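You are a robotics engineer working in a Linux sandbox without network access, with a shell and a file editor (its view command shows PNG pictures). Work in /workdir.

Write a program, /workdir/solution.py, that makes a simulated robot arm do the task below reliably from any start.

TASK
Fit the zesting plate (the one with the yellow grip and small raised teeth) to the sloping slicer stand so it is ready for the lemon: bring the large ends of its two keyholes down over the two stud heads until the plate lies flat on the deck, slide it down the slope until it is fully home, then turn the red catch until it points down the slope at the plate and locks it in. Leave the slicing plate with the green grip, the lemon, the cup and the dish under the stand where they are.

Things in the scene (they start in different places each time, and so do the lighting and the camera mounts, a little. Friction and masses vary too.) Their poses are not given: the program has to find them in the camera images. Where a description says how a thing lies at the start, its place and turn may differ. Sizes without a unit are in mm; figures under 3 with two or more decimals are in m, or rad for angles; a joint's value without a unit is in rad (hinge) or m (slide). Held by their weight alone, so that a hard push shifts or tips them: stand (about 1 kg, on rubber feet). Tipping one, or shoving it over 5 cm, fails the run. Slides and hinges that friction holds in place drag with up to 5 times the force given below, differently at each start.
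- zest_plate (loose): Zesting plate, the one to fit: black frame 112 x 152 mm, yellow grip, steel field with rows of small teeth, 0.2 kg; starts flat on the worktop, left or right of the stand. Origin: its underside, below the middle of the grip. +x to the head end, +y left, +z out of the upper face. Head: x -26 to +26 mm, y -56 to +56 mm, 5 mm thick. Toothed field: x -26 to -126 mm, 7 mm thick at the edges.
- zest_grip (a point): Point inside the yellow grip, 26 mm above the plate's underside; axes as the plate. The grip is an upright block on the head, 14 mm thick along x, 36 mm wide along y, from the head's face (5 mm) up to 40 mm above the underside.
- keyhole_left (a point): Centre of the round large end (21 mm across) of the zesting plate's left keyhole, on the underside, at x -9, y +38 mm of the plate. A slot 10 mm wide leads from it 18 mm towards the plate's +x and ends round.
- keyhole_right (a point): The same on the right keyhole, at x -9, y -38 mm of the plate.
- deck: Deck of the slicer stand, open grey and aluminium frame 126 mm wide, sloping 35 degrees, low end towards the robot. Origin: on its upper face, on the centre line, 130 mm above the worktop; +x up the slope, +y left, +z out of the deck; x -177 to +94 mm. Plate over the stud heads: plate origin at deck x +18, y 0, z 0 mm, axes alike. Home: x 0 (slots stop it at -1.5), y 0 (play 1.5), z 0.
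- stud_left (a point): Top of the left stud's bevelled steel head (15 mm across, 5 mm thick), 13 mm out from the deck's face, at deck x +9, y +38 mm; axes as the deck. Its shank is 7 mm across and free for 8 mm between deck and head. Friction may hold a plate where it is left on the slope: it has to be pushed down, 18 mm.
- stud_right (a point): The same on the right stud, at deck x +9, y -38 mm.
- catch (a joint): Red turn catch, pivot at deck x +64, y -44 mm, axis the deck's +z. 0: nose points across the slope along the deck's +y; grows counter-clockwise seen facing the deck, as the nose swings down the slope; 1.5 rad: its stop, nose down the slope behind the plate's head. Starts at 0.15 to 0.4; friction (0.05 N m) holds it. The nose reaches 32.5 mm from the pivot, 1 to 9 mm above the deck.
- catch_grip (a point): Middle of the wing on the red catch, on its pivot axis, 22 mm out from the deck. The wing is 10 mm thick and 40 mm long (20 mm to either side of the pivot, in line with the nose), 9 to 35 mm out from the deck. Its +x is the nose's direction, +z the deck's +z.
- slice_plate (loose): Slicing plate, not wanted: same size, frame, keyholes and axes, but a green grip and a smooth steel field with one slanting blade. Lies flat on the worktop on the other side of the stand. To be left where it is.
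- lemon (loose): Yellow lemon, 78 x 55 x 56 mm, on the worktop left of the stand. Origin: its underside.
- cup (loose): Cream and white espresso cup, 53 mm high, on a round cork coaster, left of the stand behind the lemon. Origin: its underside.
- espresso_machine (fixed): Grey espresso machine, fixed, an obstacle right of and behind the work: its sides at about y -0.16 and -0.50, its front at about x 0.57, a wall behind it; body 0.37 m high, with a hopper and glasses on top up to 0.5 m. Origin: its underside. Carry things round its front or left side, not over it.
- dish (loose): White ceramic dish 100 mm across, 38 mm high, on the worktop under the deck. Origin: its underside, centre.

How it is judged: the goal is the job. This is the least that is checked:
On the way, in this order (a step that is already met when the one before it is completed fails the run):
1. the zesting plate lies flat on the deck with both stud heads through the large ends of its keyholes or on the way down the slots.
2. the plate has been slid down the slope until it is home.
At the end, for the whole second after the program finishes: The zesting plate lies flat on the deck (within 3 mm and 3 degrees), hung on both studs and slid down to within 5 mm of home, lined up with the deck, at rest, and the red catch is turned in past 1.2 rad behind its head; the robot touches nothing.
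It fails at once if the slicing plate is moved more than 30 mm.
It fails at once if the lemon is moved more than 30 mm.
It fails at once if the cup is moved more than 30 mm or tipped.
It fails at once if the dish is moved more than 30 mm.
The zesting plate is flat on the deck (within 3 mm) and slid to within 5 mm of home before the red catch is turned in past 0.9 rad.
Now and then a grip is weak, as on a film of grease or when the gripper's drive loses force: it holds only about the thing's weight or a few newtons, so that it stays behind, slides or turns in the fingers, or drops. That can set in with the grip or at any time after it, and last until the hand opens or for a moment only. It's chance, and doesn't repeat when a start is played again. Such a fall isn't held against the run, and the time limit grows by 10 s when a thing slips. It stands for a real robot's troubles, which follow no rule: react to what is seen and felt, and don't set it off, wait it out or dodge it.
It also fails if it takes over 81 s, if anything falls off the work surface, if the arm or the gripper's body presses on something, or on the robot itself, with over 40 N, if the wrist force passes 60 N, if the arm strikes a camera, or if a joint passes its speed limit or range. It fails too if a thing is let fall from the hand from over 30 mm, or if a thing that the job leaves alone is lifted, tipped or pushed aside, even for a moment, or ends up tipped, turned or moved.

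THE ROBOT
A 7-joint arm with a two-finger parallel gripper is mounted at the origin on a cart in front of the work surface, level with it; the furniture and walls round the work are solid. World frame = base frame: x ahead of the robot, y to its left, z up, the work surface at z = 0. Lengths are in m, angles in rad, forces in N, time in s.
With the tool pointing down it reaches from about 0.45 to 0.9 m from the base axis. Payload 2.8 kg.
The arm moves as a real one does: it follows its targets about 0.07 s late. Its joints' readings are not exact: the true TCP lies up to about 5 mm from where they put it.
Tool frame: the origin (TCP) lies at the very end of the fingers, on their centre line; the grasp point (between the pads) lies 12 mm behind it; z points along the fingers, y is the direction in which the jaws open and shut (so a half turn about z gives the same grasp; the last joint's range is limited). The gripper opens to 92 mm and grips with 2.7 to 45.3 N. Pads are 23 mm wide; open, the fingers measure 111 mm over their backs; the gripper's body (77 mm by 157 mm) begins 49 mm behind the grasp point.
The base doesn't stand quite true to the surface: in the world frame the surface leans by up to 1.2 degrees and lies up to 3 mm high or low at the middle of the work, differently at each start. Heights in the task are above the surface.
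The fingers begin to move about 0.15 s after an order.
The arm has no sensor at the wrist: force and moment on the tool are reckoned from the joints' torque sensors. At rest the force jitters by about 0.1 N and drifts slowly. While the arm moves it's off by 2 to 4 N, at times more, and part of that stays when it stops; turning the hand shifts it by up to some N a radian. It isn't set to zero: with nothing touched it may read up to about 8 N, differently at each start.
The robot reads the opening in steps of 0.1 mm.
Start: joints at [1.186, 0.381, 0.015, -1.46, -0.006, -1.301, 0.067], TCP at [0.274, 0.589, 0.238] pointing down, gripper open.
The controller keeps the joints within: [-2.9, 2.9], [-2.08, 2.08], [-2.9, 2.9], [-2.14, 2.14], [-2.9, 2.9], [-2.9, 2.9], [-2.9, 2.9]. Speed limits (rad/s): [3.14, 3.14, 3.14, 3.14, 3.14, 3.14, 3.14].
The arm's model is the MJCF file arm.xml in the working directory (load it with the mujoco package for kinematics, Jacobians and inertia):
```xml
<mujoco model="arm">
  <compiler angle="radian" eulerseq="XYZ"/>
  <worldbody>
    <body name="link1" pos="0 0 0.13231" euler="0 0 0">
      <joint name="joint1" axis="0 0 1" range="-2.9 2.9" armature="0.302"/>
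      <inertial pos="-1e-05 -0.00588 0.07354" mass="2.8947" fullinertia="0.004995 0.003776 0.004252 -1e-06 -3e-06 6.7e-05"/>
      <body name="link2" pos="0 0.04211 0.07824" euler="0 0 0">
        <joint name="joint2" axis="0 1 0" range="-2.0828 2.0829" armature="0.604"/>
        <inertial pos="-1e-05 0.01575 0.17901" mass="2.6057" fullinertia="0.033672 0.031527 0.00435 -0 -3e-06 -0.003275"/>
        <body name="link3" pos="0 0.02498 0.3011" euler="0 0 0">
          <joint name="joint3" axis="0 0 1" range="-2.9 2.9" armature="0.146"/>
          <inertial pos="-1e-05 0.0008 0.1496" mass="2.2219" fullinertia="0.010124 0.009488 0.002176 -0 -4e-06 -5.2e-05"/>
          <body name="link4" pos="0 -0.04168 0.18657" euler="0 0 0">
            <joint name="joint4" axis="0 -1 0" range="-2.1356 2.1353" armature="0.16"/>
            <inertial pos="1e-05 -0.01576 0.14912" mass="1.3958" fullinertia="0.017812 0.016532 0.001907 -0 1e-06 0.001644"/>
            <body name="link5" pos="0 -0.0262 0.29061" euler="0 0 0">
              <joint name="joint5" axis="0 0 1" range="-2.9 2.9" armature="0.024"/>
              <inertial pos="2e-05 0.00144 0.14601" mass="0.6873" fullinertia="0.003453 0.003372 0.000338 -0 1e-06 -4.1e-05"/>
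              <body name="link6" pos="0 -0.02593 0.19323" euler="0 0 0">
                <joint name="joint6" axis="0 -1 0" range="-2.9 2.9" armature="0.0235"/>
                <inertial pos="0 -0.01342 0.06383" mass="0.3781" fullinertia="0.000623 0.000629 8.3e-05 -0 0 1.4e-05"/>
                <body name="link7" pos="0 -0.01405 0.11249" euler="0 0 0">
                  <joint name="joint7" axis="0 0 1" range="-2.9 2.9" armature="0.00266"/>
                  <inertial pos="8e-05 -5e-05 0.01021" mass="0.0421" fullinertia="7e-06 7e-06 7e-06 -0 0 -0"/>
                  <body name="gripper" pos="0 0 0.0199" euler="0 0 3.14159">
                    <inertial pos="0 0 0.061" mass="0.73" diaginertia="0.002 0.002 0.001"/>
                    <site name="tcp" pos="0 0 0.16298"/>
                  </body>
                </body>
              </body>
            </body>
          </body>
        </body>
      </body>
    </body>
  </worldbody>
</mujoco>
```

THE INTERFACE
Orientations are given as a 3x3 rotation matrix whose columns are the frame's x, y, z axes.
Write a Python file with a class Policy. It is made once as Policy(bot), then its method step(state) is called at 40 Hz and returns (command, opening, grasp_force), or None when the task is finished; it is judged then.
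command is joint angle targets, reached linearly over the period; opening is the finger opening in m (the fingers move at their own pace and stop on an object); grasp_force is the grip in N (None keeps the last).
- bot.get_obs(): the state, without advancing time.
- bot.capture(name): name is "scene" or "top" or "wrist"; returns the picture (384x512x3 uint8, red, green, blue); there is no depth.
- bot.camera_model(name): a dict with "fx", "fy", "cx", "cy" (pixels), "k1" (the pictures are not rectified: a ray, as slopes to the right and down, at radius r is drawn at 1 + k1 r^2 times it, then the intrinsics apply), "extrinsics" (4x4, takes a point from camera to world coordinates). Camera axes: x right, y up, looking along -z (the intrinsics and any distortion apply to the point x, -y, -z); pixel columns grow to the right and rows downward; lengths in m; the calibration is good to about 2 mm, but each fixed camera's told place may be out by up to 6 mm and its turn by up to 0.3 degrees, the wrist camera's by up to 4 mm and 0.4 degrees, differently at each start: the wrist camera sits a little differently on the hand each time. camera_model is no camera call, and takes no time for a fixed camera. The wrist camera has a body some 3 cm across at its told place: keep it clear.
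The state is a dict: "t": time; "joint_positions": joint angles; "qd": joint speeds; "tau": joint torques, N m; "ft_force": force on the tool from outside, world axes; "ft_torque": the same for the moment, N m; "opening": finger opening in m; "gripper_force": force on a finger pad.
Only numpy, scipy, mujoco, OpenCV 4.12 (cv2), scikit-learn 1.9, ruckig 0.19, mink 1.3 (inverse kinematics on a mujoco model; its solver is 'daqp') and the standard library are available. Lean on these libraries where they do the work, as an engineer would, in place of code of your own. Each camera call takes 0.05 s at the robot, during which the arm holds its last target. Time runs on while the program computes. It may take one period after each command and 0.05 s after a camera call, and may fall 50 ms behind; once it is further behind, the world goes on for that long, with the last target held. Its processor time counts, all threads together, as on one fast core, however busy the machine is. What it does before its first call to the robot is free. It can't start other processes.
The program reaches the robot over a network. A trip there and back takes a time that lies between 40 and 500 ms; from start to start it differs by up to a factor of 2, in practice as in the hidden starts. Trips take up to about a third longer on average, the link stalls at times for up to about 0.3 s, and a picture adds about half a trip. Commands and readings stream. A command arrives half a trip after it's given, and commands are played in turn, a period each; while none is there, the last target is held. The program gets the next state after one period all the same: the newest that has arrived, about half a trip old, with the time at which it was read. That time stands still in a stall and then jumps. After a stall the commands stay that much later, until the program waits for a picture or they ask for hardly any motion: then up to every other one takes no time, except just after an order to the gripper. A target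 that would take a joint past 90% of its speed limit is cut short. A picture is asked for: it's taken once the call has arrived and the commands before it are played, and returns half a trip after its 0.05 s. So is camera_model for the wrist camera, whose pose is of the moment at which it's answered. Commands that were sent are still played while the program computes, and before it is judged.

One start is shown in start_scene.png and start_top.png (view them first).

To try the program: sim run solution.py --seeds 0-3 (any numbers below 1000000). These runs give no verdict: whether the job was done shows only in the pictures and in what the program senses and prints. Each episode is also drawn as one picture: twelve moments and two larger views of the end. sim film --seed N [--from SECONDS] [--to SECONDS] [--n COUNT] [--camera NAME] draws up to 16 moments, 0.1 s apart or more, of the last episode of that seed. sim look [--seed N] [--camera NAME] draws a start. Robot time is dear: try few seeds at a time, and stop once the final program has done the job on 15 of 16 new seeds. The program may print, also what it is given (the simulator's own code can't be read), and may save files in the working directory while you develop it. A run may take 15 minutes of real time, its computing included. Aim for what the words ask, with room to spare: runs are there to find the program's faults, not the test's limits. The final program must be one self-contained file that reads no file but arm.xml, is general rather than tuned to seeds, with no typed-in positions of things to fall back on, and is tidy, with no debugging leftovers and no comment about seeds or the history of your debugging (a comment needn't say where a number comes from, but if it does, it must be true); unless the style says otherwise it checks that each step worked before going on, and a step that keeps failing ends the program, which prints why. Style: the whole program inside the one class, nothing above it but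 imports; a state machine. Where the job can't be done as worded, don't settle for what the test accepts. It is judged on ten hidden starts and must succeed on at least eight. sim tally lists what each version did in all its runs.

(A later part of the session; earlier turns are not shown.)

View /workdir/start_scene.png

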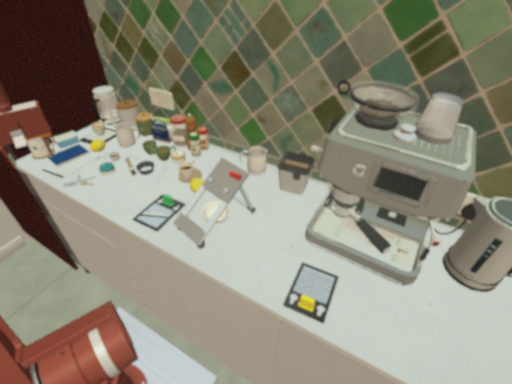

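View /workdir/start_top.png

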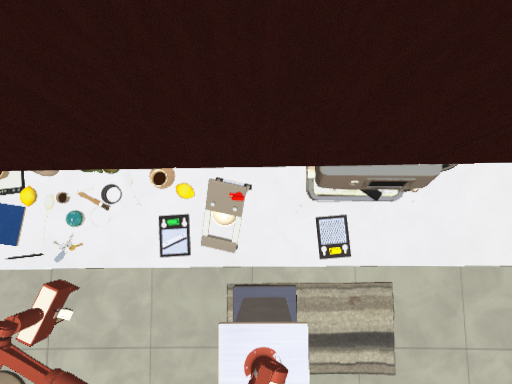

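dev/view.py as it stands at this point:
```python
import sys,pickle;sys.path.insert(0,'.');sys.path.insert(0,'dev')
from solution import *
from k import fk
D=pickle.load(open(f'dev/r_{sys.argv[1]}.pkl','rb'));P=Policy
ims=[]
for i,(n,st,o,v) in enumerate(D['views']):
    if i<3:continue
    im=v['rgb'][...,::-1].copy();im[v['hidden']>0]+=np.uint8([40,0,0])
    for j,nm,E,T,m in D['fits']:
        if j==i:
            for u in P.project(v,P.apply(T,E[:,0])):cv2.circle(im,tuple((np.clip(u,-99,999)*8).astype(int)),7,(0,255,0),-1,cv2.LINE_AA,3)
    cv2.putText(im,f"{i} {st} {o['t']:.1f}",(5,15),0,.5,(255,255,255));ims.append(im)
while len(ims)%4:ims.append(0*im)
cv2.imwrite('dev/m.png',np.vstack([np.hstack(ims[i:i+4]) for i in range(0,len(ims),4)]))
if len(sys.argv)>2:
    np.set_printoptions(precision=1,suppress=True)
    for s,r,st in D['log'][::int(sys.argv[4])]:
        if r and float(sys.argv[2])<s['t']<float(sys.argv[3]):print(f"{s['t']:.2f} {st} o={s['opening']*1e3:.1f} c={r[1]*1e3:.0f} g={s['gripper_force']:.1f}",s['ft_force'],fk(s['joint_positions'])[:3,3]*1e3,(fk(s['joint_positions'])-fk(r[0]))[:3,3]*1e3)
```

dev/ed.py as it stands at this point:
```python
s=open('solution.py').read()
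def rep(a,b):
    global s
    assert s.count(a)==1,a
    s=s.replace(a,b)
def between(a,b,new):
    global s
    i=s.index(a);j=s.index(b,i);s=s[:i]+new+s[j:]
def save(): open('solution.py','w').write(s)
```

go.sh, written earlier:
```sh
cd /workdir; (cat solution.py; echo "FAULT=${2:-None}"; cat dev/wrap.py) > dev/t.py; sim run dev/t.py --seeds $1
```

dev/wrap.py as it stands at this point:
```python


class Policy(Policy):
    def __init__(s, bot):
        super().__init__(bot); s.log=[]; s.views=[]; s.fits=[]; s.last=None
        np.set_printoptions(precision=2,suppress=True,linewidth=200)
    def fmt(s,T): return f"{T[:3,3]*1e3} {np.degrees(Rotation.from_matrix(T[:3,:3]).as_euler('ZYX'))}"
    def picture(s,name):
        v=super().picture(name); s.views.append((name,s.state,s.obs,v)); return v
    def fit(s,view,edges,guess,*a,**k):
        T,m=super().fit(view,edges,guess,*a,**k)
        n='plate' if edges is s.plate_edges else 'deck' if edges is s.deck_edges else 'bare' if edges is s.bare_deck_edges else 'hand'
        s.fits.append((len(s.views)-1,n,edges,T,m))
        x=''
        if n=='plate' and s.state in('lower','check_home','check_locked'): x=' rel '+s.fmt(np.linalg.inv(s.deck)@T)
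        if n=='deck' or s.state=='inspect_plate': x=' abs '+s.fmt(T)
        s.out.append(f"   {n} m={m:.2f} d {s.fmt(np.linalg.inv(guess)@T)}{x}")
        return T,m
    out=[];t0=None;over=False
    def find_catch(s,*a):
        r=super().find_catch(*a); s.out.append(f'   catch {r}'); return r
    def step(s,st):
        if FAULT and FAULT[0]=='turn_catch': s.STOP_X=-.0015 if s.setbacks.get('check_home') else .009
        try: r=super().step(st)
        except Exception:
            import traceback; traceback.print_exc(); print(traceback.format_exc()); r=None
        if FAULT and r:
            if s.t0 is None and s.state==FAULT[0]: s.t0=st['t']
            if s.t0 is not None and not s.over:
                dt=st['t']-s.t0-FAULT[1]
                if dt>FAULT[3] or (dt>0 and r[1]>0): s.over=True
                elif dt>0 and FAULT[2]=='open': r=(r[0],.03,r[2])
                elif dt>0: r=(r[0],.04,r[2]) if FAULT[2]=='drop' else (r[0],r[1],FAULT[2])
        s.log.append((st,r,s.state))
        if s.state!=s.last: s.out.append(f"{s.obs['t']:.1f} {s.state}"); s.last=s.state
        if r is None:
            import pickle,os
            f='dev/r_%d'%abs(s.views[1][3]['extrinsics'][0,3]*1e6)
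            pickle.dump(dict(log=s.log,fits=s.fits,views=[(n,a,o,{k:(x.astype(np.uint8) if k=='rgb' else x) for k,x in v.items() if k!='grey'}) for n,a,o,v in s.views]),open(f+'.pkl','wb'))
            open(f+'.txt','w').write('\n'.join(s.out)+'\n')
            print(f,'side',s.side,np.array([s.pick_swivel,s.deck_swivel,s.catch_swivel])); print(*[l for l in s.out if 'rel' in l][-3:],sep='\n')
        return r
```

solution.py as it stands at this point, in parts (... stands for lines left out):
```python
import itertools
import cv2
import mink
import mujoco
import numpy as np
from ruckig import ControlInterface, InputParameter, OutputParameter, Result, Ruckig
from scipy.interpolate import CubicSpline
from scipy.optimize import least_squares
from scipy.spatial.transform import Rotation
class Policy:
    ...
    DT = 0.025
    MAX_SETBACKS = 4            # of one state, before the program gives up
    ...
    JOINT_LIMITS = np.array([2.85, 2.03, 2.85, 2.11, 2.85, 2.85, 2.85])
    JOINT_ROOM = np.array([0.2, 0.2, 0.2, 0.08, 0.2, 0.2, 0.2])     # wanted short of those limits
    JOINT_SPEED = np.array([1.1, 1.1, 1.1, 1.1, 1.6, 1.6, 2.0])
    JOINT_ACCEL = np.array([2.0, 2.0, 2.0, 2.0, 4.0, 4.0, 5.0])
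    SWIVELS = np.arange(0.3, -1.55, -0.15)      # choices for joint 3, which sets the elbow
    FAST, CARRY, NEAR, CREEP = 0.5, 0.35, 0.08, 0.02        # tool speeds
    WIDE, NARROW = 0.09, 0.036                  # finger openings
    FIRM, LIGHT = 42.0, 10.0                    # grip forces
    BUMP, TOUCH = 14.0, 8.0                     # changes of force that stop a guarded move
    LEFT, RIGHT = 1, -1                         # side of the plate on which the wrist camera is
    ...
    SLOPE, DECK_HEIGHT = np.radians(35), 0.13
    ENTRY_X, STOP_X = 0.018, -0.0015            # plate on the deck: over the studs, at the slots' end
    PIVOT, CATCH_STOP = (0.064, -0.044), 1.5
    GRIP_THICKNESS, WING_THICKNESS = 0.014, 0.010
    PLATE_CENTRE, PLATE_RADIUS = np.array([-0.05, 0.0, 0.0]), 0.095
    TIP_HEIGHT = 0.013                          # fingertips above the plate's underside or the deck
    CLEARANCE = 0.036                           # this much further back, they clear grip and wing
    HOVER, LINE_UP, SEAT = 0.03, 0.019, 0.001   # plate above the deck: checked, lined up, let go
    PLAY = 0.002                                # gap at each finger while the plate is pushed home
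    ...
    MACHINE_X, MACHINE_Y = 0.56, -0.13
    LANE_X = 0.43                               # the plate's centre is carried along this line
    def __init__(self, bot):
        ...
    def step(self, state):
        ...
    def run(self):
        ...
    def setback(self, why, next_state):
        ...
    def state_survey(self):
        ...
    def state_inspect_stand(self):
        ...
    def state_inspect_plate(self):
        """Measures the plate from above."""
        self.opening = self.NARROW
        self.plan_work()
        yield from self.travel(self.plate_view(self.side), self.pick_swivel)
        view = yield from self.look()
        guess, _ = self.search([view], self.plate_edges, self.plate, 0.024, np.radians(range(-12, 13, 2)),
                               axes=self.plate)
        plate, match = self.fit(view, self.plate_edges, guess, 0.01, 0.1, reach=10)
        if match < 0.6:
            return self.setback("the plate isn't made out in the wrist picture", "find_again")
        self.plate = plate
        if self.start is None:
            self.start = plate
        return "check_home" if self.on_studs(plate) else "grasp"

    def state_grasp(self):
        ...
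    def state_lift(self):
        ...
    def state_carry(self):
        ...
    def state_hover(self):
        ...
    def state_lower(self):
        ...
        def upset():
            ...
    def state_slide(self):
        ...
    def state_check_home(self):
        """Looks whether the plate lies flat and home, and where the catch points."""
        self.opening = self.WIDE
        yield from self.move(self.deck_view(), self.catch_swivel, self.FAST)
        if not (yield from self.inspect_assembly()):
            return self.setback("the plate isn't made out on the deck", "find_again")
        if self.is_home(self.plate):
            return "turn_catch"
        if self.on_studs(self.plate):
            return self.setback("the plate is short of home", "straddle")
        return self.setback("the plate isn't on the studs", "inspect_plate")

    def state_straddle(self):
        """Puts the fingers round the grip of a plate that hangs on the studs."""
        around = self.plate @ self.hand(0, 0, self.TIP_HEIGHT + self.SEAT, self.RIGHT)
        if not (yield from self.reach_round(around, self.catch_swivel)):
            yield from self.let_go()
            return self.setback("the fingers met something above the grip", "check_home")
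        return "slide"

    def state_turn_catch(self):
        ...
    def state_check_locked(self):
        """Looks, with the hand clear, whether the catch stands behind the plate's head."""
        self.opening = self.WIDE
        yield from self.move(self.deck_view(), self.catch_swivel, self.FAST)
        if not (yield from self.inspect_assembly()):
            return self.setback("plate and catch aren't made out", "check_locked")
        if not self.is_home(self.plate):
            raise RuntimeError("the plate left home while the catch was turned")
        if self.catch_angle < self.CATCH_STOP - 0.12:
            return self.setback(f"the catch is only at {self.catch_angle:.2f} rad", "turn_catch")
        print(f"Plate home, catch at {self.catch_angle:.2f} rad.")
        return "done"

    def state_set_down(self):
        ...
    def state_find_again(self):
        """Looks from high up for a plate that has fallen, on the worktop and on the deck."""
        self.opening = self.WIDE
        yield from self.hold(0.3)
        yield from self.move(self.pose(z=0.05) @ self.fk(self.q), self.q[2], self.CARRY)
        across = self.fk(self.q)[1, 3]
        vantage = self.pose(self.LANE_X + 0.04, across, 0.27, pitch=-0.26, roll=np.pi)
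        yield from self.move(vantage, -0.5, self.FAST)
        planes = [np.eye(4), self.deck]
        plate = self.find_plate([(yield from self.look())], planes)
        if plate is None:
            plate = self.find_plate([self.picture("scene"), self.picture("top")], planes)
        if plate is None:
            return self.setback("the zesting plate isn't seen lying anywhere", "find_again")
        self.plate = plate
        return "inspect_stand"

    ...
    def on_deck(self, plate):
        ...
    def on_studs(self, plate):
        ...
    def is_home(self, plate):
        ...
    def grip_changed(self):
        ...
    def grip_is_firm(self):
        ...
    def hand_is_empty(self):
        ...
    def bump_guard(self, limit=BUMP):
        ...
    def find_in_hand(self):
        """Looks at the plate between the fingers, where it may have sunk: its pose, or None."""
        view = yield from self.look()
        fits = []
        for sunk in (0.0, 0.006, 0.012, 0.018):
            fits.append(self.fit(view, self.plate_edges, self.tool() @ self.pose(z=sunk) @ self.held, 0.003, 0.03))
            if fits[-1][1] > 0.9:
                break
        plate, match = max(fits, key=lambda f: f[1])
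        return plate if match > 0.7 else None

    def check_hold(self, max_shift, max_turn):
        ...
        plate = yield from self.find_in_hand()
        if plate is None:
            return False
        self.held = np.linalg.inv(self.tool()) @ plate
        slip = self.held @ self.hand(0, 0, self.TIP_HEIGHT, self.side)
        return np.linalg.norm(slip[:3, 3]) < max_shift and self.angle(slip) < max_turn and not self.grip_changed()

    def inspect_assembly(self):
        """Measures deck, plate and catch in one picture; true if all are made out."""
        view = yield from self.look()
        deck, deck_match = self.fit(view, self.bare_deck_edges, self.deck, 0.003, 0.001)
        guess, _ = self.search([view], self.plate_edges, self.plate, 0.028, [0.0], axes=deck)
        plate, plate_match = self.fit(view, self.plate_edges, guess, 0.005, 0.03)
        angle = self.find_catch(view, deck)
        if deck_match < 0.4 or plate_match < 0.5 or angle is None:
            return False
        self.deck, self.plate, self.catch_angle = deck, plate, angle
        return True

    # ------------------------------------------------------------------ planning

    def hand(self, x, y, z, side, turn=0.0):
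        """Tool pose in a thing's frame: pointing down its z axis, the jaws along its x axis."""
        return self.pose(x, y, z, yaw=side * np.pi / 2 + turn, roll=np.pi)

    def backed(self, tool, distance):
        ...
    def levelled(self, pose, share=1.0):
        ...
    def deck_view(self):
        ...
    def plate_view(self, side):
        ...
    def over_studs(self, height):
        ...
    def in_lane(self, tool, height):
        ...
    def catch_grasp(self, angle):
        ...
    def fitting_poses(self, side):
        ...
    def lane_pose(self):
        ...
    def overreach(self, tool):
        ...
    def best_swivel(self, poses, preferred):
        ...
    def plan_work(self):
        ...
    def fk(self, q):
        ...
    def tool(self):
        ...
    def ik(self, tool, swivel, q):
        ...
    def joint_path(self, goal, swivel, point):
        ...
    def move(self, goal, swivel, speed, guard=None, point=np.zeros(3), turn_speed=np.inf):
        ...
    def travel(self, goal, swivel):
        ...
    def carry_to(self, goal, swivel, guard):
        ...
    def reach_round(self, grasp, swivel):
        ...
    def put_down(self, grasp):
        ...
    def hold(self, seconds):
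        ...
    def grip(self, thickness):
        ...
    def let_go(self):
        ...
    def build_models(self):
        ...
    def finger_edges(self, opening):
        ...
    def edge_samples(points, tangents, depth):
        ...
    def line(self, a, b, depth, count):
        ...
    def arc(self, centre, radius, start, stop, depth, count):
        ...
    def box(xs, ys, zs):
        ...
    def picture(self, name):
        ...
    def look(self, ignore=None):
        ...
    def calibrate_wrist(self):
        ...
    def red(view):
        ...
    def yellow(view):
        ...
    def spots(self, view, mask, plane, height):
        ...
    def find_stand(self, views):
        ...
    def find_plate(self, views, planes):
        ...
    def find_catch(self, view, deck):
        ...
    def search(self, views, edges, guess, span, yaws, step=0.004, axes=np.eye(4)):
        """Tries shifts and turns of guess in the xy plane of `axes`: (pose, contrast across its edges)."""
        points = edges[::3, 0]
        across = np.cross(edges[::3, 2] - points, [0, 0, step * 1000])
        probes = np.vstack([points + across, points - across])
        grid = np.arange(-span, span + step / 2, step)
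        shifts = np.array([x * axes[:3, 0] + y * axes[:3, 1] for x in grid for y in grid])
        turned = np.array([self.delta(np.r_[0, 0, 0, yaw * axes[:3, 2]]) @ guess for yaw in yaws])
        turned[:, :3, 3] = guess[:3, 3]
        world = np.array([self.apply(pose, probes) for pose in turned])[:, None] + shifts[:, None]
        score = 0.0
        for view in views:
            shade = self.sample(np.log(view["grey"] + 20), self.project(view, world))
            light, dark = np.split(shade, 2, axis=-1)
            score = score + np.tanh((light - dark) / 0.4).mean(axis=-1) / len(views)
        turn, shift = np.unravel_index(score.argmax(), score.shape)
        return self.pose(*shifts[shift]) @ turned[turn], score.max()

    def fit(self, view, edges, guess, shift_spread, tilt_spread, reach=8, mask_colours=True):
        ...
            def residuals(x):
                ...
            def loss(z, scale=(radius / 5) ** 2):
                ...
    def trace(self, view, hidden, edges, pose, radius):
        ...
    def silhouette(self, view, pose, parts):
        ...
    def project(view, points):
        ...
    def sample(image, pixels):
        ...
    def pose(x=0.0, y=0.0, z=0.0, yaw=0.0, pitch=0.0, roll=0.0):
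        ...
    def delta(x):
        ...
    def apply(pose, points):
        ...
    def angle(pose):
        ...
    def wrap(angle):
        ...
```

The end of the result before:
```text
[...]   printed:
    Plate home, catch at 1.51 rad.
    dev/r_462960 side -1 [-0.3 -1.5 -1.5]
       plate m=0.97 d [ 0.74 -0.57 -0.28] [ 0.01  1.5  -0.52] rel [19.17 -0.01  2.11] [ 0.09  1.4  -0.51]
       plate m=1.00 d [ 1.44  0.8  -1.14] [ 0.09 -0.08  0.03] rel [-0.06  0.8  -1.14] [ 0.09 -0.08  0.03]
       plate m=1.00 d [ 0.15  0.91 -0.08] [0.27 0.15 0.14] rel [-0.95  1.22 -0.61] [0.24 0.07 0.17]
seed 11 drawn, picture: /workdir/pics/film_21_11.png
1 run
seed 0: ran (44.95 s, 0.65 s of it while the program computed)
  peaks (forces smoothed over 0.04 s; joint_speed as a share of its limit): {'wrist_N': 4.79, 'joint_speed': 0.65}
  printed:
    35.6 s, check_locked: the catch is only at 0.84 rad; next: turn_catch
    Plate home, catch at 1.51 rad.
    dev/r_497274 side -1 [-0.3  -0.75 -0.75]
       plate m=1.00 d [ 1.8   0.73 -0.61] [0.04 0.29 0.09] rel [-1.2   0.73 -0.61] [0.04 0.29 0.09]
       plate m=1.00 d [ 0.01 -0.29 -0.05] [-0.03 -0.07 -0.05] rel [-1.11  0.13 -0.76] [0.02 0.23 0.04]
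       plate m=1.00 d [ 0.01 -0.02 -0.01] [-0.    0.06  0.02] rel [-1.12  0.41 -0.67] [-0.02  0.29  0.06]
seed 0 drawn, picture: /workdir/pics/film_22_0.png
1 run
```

```bash
cd /workdir; python - <<'E'
s=open('dev/wrap.py').read()
s=s.replace("    def step(s,st):\n","""    def over_studs(s,h):
        T=super().over_studs(h)
        if FAULT and FAULT[0]=='skew' and not s.setbacks.get('lower'): T[:3,3]+=s.deck[:3,1]*.009
        return T
    def is_home(s,p):
        return super().is_home(p) and not (FAULT and FAULT[0]=='skew' and not s.straddled)
    straddled=False
    def step(s,st):
        s.straddled|=s.state=='straddle'
""")
open('dev/wrap.py','w').write(s)
E
mv dev/r_* dev/old; sh dev/go.sh 12 "('skew',)"; cat dev/r_*.txt | cut -c1-140; python dev/view.py $(ls dev/r_*.pkl | tr -dc 0-9)
```

View /workdir/dev/m.png

```text
seed 12: ran (35.01 s, 0.92 s of it while the program computed)
  peaks (forces smoothed over 0.04 s; joint_speed as a share of its limit): {'wrist_N': 27.86, 'joint_speed': 0.61}
  printed:
    22.8 s, lower: the plate didn't come down flat over the studs; next: check_home
    24.1 s, check_home: the plate isn't made out on the deck; next: find_again
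    30.2 s, inspect_stand: the stand isn't made out in the wrist picture; next: inspect_stand
    31.4 s, inspect_stand: the stand isn't made out in the wrist picture; next: inspect_stand
    32.5 s, inspect_stand: the stand isn't made out in the wrist picture; next: inspect_stand
    Gave up in state 'inspect_stand': the stand isn't made out in the wrist picture
    dev/r_459099 side -1 [-1.05 -1.05 -1.05]
       plate m=1.00 d [ 0.09 -0.09  0.28] [ 0.03  0.2  -0.12] rel [22.89 10.33  8.84] [ 0.23 -0.23  0.03]
       plate m=0.93 d [-1.17 -0.28  6.64] [ 0.3  -2.97  0.25] rel [-3.2   7.66  6.64] [ 0.3  -2.97  0.25]
seed 12 drawn, picture: /workdir/pics/film_23_12.png
1 run
0.0 survey
   hand m=0.86 d [ 1.09 -0.74 -3.15] [-0.03 -0.    0.  ]
   hand m=0.99 d [0.16 0.05 0.2 ] [ 0.03 -0.    0.  ]
0.9 inspect_stand
   deck m=0.86 d [-0.52 -0.37  1.26] [-1.55 -0.95 -0.85] abs [616.77  57.29 130.73] [ -8.91 -35.93   0.25]
   deck m=0.82 d [ 0.13 -1.49  0.01] [-0.03 -0.   -0.  ] abs [616.64  55.8  130.81] [ -8.95 -35.94   0.27]
5.7 inspect_plate
   plate m=1.00 d [1.37 0.66 1.97] [-1.26 -1.29 -0.  ] abs [ 467.1  -314.46    1.97] [-13.26  -1.29  -0.  ]
9.7 grasp
12.1 lift
   plate m=1.00 d [-0.19 -0.59 -0.07] [-0.13  0.19  0.14]
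13.8 carry
16.7 hover
   plate m=1.00 d [-0.13 -0.04  0.02] [-0.01 -0.03  0.15]
18.7 lower
   plate m=1.00 d [ 0.09 -0.09  0.28] [ 0.03  0.2  -0.12] rel [22.89 10.33  8.84] [ 0.23 -0.23  0.03]
22.8 check_home
   bare m=0.39 d [ 3.85  1.13 -2.98] [ 0.17 -0.   -0.  ]
   plate m=0.93 d [-1.17 -0.28  6.64] [ 0.3  -2.97  0.25] rel [-3.2   7.66  6.64] [ 0.3  -2.97  0.25]
   catch 0.36000000000000004
24.1 find_again
27.8 inspect_stand
   deck m=0.35 d [ 0.21 -2.08 -9.31] [ 5.08 -0.22 -0.2 ] abs [605.56  60.38 123.38] [ -8.66 -36.02  -3.61]
   deck m=0.37 d [ 0.2  -2.09 -9.23] [ 5.09 -0.21 -0.21] abs [605.51  60.38 123.44] [ -8.66 -36.01  -3.63]
   deck m=0.35 d [ 0.2  -2.09 -9.24] [ 5.1  -0.21 -0.21] abs [605.51  60.38 123.44] [ -8.64 -36.01  -3.64]
   deck m=0.35 d [ 0.2  -2.09 -9.24] [ 5.1  -0.22 -0.21] abs [605.51  60.38 123.44] [ -8.64 -36.01  -3.63]
```

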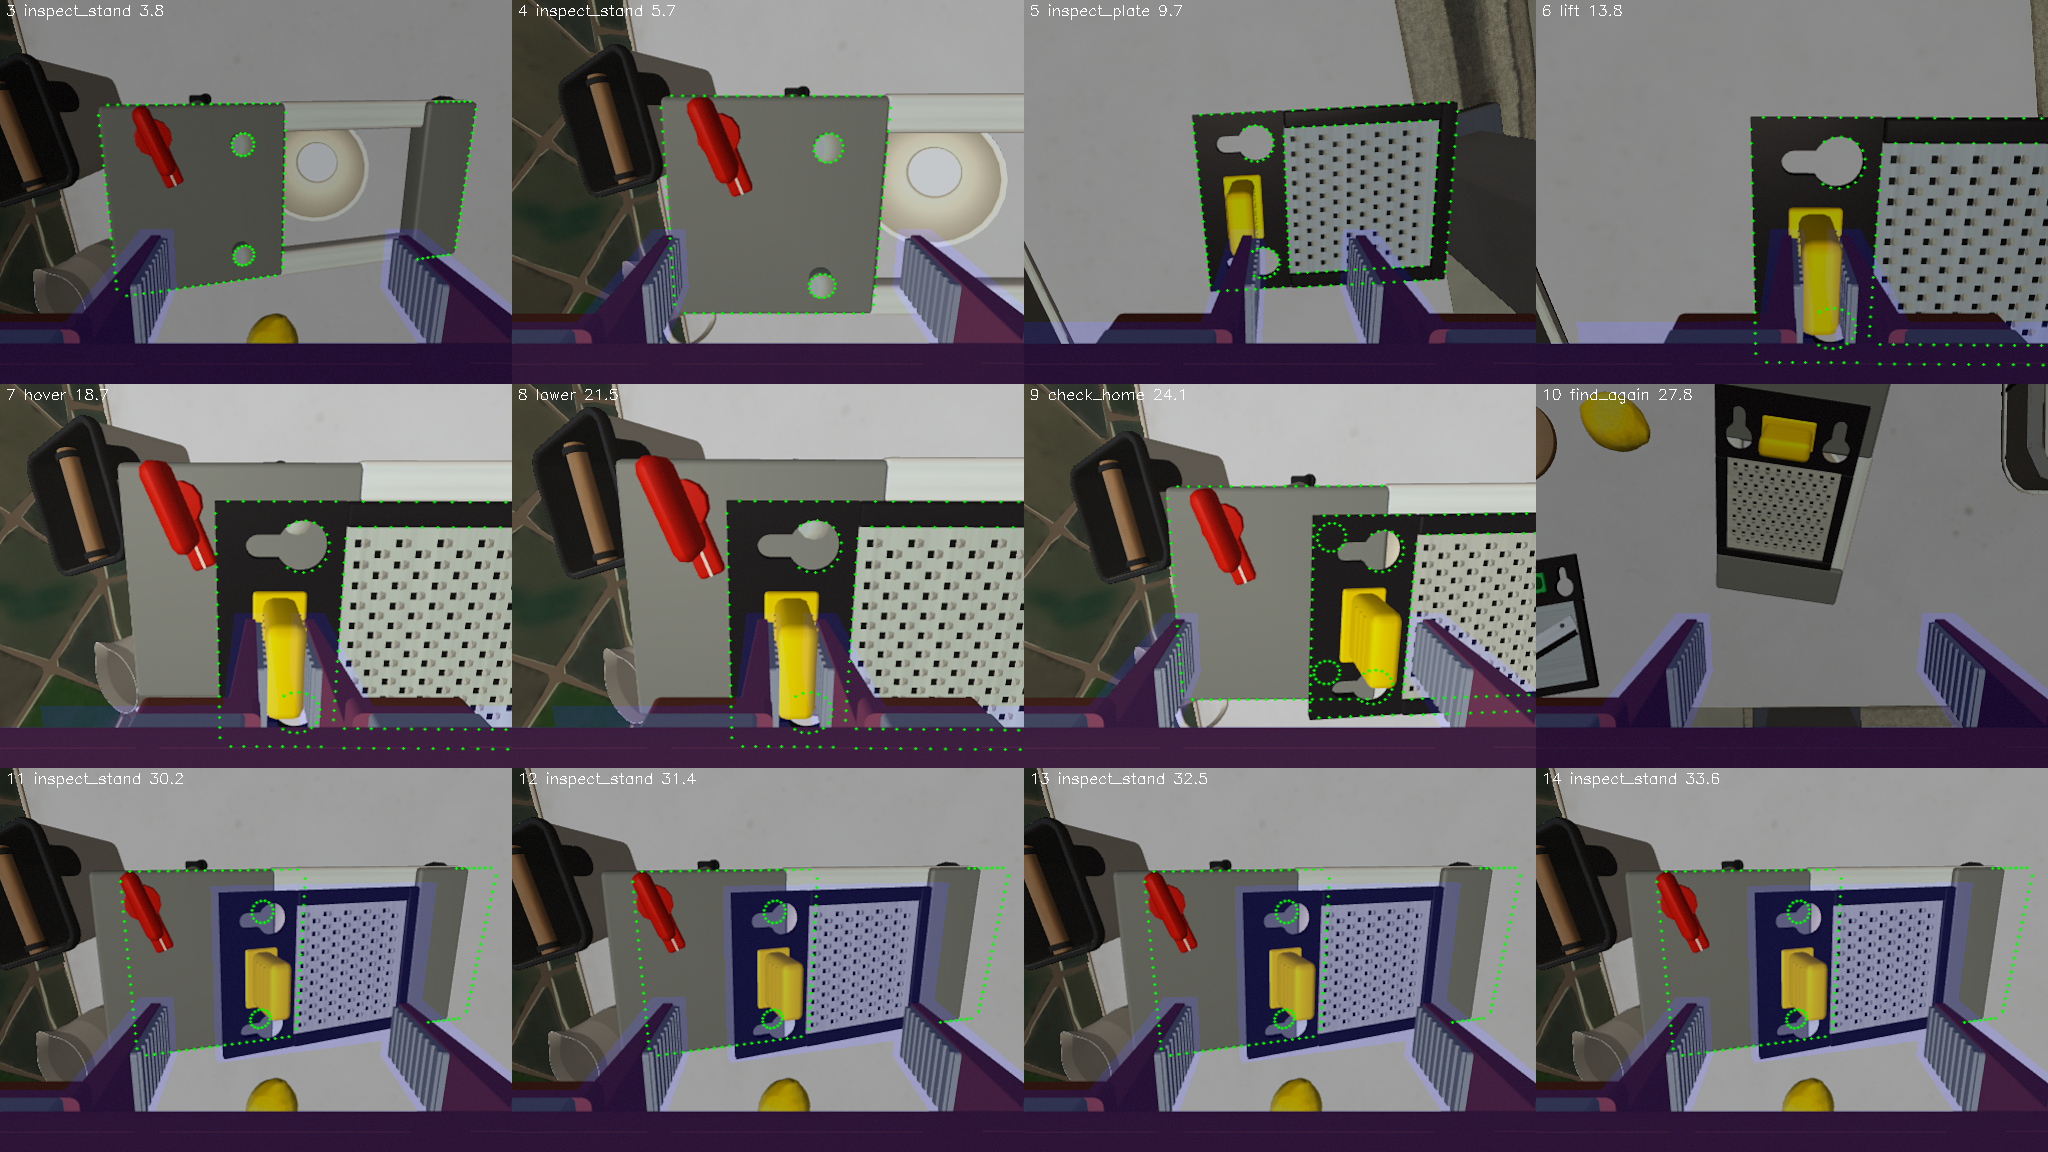

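```bash
cd /workdir; python - <<'E'
import sys;sys.path.insert(0,'dev')
from ed import *
rep('''            shade = self.sample(np.log(view["grey"] + 20), self.project(view, world))
            light, dark = np.split(shade, 2, axis=-1)
            score = score + np.tanh((light - dark) / 0.4).mean(axis=-1) / len(views)''','''            shade = np.where(view["hidden"], np.nan, np.log(view["grey"] + 20))
            light, dark = np.split(self.sample(shade, self.project(view, world)), 2, axis=-1)
            score = score + np.nan_to_num(np.tanh((light - dark) / 0.4)).mean(axis=-1) / len(views)''')
between("        if not (yield from self.inspect_assembly()):\n            return self.setback(\"the plate isn't made out on","    def state_straddle",'''        view = yield from self.look()
        if not self.measure_plate_on_deck(view):
            return self.setback("the plate isn't made out on the deck", "find_again")
        if not (self.measure_deck_and_catch(view) and self.on_studs(self.plate)):
            return self.setback("the plate isn't seen to hang on the studs", "inspect_stand")
        if not self.is_home(self.plate):
            return self.setback("the plate is short of home", "straddle")
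        return "turn_catch"

''')
rep('''        if not (yield from self.inspect_assembly()):
''','''        view = yield from self.look()
        if not (self.measure_plate_on_deck(view) and self.measure_deck_and_catch(view)):
''')
between("    def inspect_assembly","    # ------------------------------------------------------------------ planning",'''    def measure_plate_on_deck(self, view):
        """Updates the plate's pose; true if it is made out."""
        guess, _ = self.search([view], self.plate_edges, self.plate, 0.028, [0.0], axes=self.deck)
        plate, match = self.fit(view, self.plate_edges, guess, 0.005, 0.03)
        if match < 0.6:
            return False
        self.plate = plate
        return True

    def measure_deck_and_catch(self, view):
        """Updates the deck's pose and the catch's angle, with the plate on; true if both are made out."""
        deck, match = self.fit(view, self.bare_deck_edges, self.deck, 0.003, 0.001)
        angle = self.find_catch(view, deck)
        if match < 0.4 or angle is None:
            return False
        self.deck, self.catch_angle = deck, angle
        return True

''')
between("        plate = self.find_plate([(yield","        if plate is None:\n            return self.setback(\"the zesting plate isn't seen lying",'''        view = yield from self.look()
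        plate = self.find_plate([view], planes)
        if plate is None:
            plate = self.find_plate([self.picture("scene"), self.picture("top")], planes)
''')
rep('''        self.plate = plate
        return "inspect_stand"

''','''        closer, match = self.fit(view, self.plate_edges, plate, 0.01, 0.1, reach=10)
        self.plate = closer if match > 0.6 else plate
        return "inspect_stand"

''')
save()
E
python - <<'E'
import sys,pickle;sys.path.insert(0,'.')
from solution import *
np.set_printoptions(precision=1,suppress=True)
D=pickle.load(open('dev/r_459099.pkl','rb'));p=Policy(None)
v=D['views'][11][3];v['rgb']=v['rgb'].astype(np.float32);v['grey']=v['rgb'][...,1].copy()
deck=[f for f in D['fits'] if f[0]==4][0][3]
g,s=p.search([v],p.deck_edges,deck,.02,np.radians(range(-6,7,2)));T,m=p.fit(v,p.deck_edges,g,.01,.03,reach=12);print(s,m,T[:3,3]*1e3)
E
mv dev/r_* dev/old; sh dev/go.sh 12 "('skew',)"; cat dev/r_*.txt | cut -c1-140
```

```text
0.2969292 0.8088235294117647 [622.5  57.5 130.6]
seed 12: ran (62.16 s, 1.02 s of it while the program computed)
  peaks (forces smoothed over 0.04 s; joint_speed as a share of its limit): {'wrist_N': 27.82, 'joint_speed': 0.63}
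  printed:
    22.8 s, lower: the plate didn't come down flat over the studs; next: check_home
    24.1 s, check_home: the plate isn't seen to hang on the studs; next: inspect_stand
    46.5 s, check_home: the plate is short of home; next: straddle
    Plate home, catch at 1.49 rad.
    dev/r_459099 side -1 [-1.2  -1.05 -1.05]
       plate m=1.00 d [-4.18  0.26 -0.8 ] [-0.08  0.2   0.02] rel [-1.68  0.26 -0.8 ] [-0.08  0.2   0.02]
       plate m=1.00 d [-4.03  0.29 -0.9 ] [-0.12  0.19 -0.06] rel [-1.53  0.29 -0.9 ] [-0.12  0.19 -0.06]
       plate m=1.00 d [-3.93  0.09 -0.2 ] [0.07 0.11 0.08] rel [-1.42  0.35 -1.1 ] [-0.03  0.29  0.02]
seed 12 drawn, picture: /workdir/pics/film_24_12.png
1 run
0.0 survey
   hand m=0.86 d [ 1.09 -0.74 -3.15] [-0.03 -0.    0.  ]
   hand m=0.99 d [0.16 0.05 0.2 ] [ 0.03 -0.    0.  ]
0.9 inspect_stand
   deck m=0.86 d [-0.53 -0.36  1.25] [-1.54 -0.95 -0.86] abs [616.77  57.29 130.72] [ -8.9  -35.94   0.23]
   deck m=0.81 d [ 0.14 -1.5   0.04] [-0.05 -0.   -0.  ] abs [616.63  55.79 130.83] [ -8.96 -35.94   0.26]
5.7 inspect_plate
   plate m=1.00 d [1.37 0.66 1.98] [-1.26 -1.31 -0.  ] abs [ 467.11 -314.46    1.98] [-13.26  -1.31  -0.  ]
9.7 grasp
12.1 lift
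   plate m=1.00 d [-0.19 -0.59 -0.08] [-0.13  0.2   0.17]
13.8 carry
16.7 hover
   plate m=1.00 d [-0.13 -0.04  0.03] [-0.01 -0.    0.14]
18.7 lower
   plate m=1.00 d [ 0.09 -0.08  0.28] [ 0.03  0.19 -0.12] rel [22.89 10.34  8.84] [ 0.24 -0.25  0.04]
22.8 check_home
   plate m=0.93 d [-1.2  -0.22  6.65] [ 0.33 -2.99  0.18] rel [-3.2   7.78  6.65] [ 0.33 -2.99  0.18]
   bare m=0.38 d [ 3.72  1.13 -2.89] [ 0.14 -0.   -0.  ]
   catch 0.36000000000000004
24.1 inspect_stand
   deck m=0.81 d [ 1.4   1.9  -1.09] [ 0.15 -0.15  0.05] abs [622.68  57.4  130.78] [ -8.77 -36.09   0.2 ]
   deck m=0.67 d [ 0.54 -1.34  0.23] [ 0.02 -0.    0.  ] abs [622.78  56.03 131.28] [ -8.75 -36.09   0.19]
27.9 inspect_plate
   plate m=1.00 d [0.43 0.99 0.89] [ 1.85 -2.37 -0.18] abs [611.34  65.45 135.36] [ -8.76 -41.29   0.16]
29.8 grasp
32.6 lift
   plate m=1.00 d [-0.34 -1.81  0.46] [-0.07  0.06  0.01]
34.4 carry
36.0 hover
   plate m=1.00 d [ 0.03 -0.01 -0.07] [-0.    0.    0.02]
38.0 lower
   plate m=0.97 d [-0.03 -0.   -0.03] [ 0.01  0.06 -0.01] rel [17.97  0.01  0.97] [ 0.01  0.06 -0.01]
41.2 slide
45.0 check_home
   plate m=1.00 d [-4.18  0.26 -0.8 ] [-0.08  0.2   0.02] rel [-1.68  0.26 -0.8 ] [-0.08  0.2   0.02]
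   bare m=0.70 d [-0.19 -0.01  0.03] [0.06 0.   0.  ]
   catch 0.39999999999999997
46.5 straddle
48.2 slide
50.9 check_home
   plate m=1.00 d [-4.03  0.29 -0.9 ] [-0.12  0.19 -0.06] rel [-1.53  0.29 -0.9 ] [-0.12  0.19 -0.06]
   bare m=0.66 d [-0.04  0.04  0.01] [-0.02  0.    0.  ]
   catch 0.39999999999999997
52.4 turn_catch
58.3 check_locked
   plate m=1.00 d [-3.93  0.09 -0.2 ] [0.07 0.11 0.08] rel [-1.42  0.35 -1.1 ] [-0.03  0.29  0.02]
   bare m=0.73 d [0.18 0.02 0.  ] [-0.03 -0.    0.  ]
   catch 1.4899999999999998
60.7 done
```

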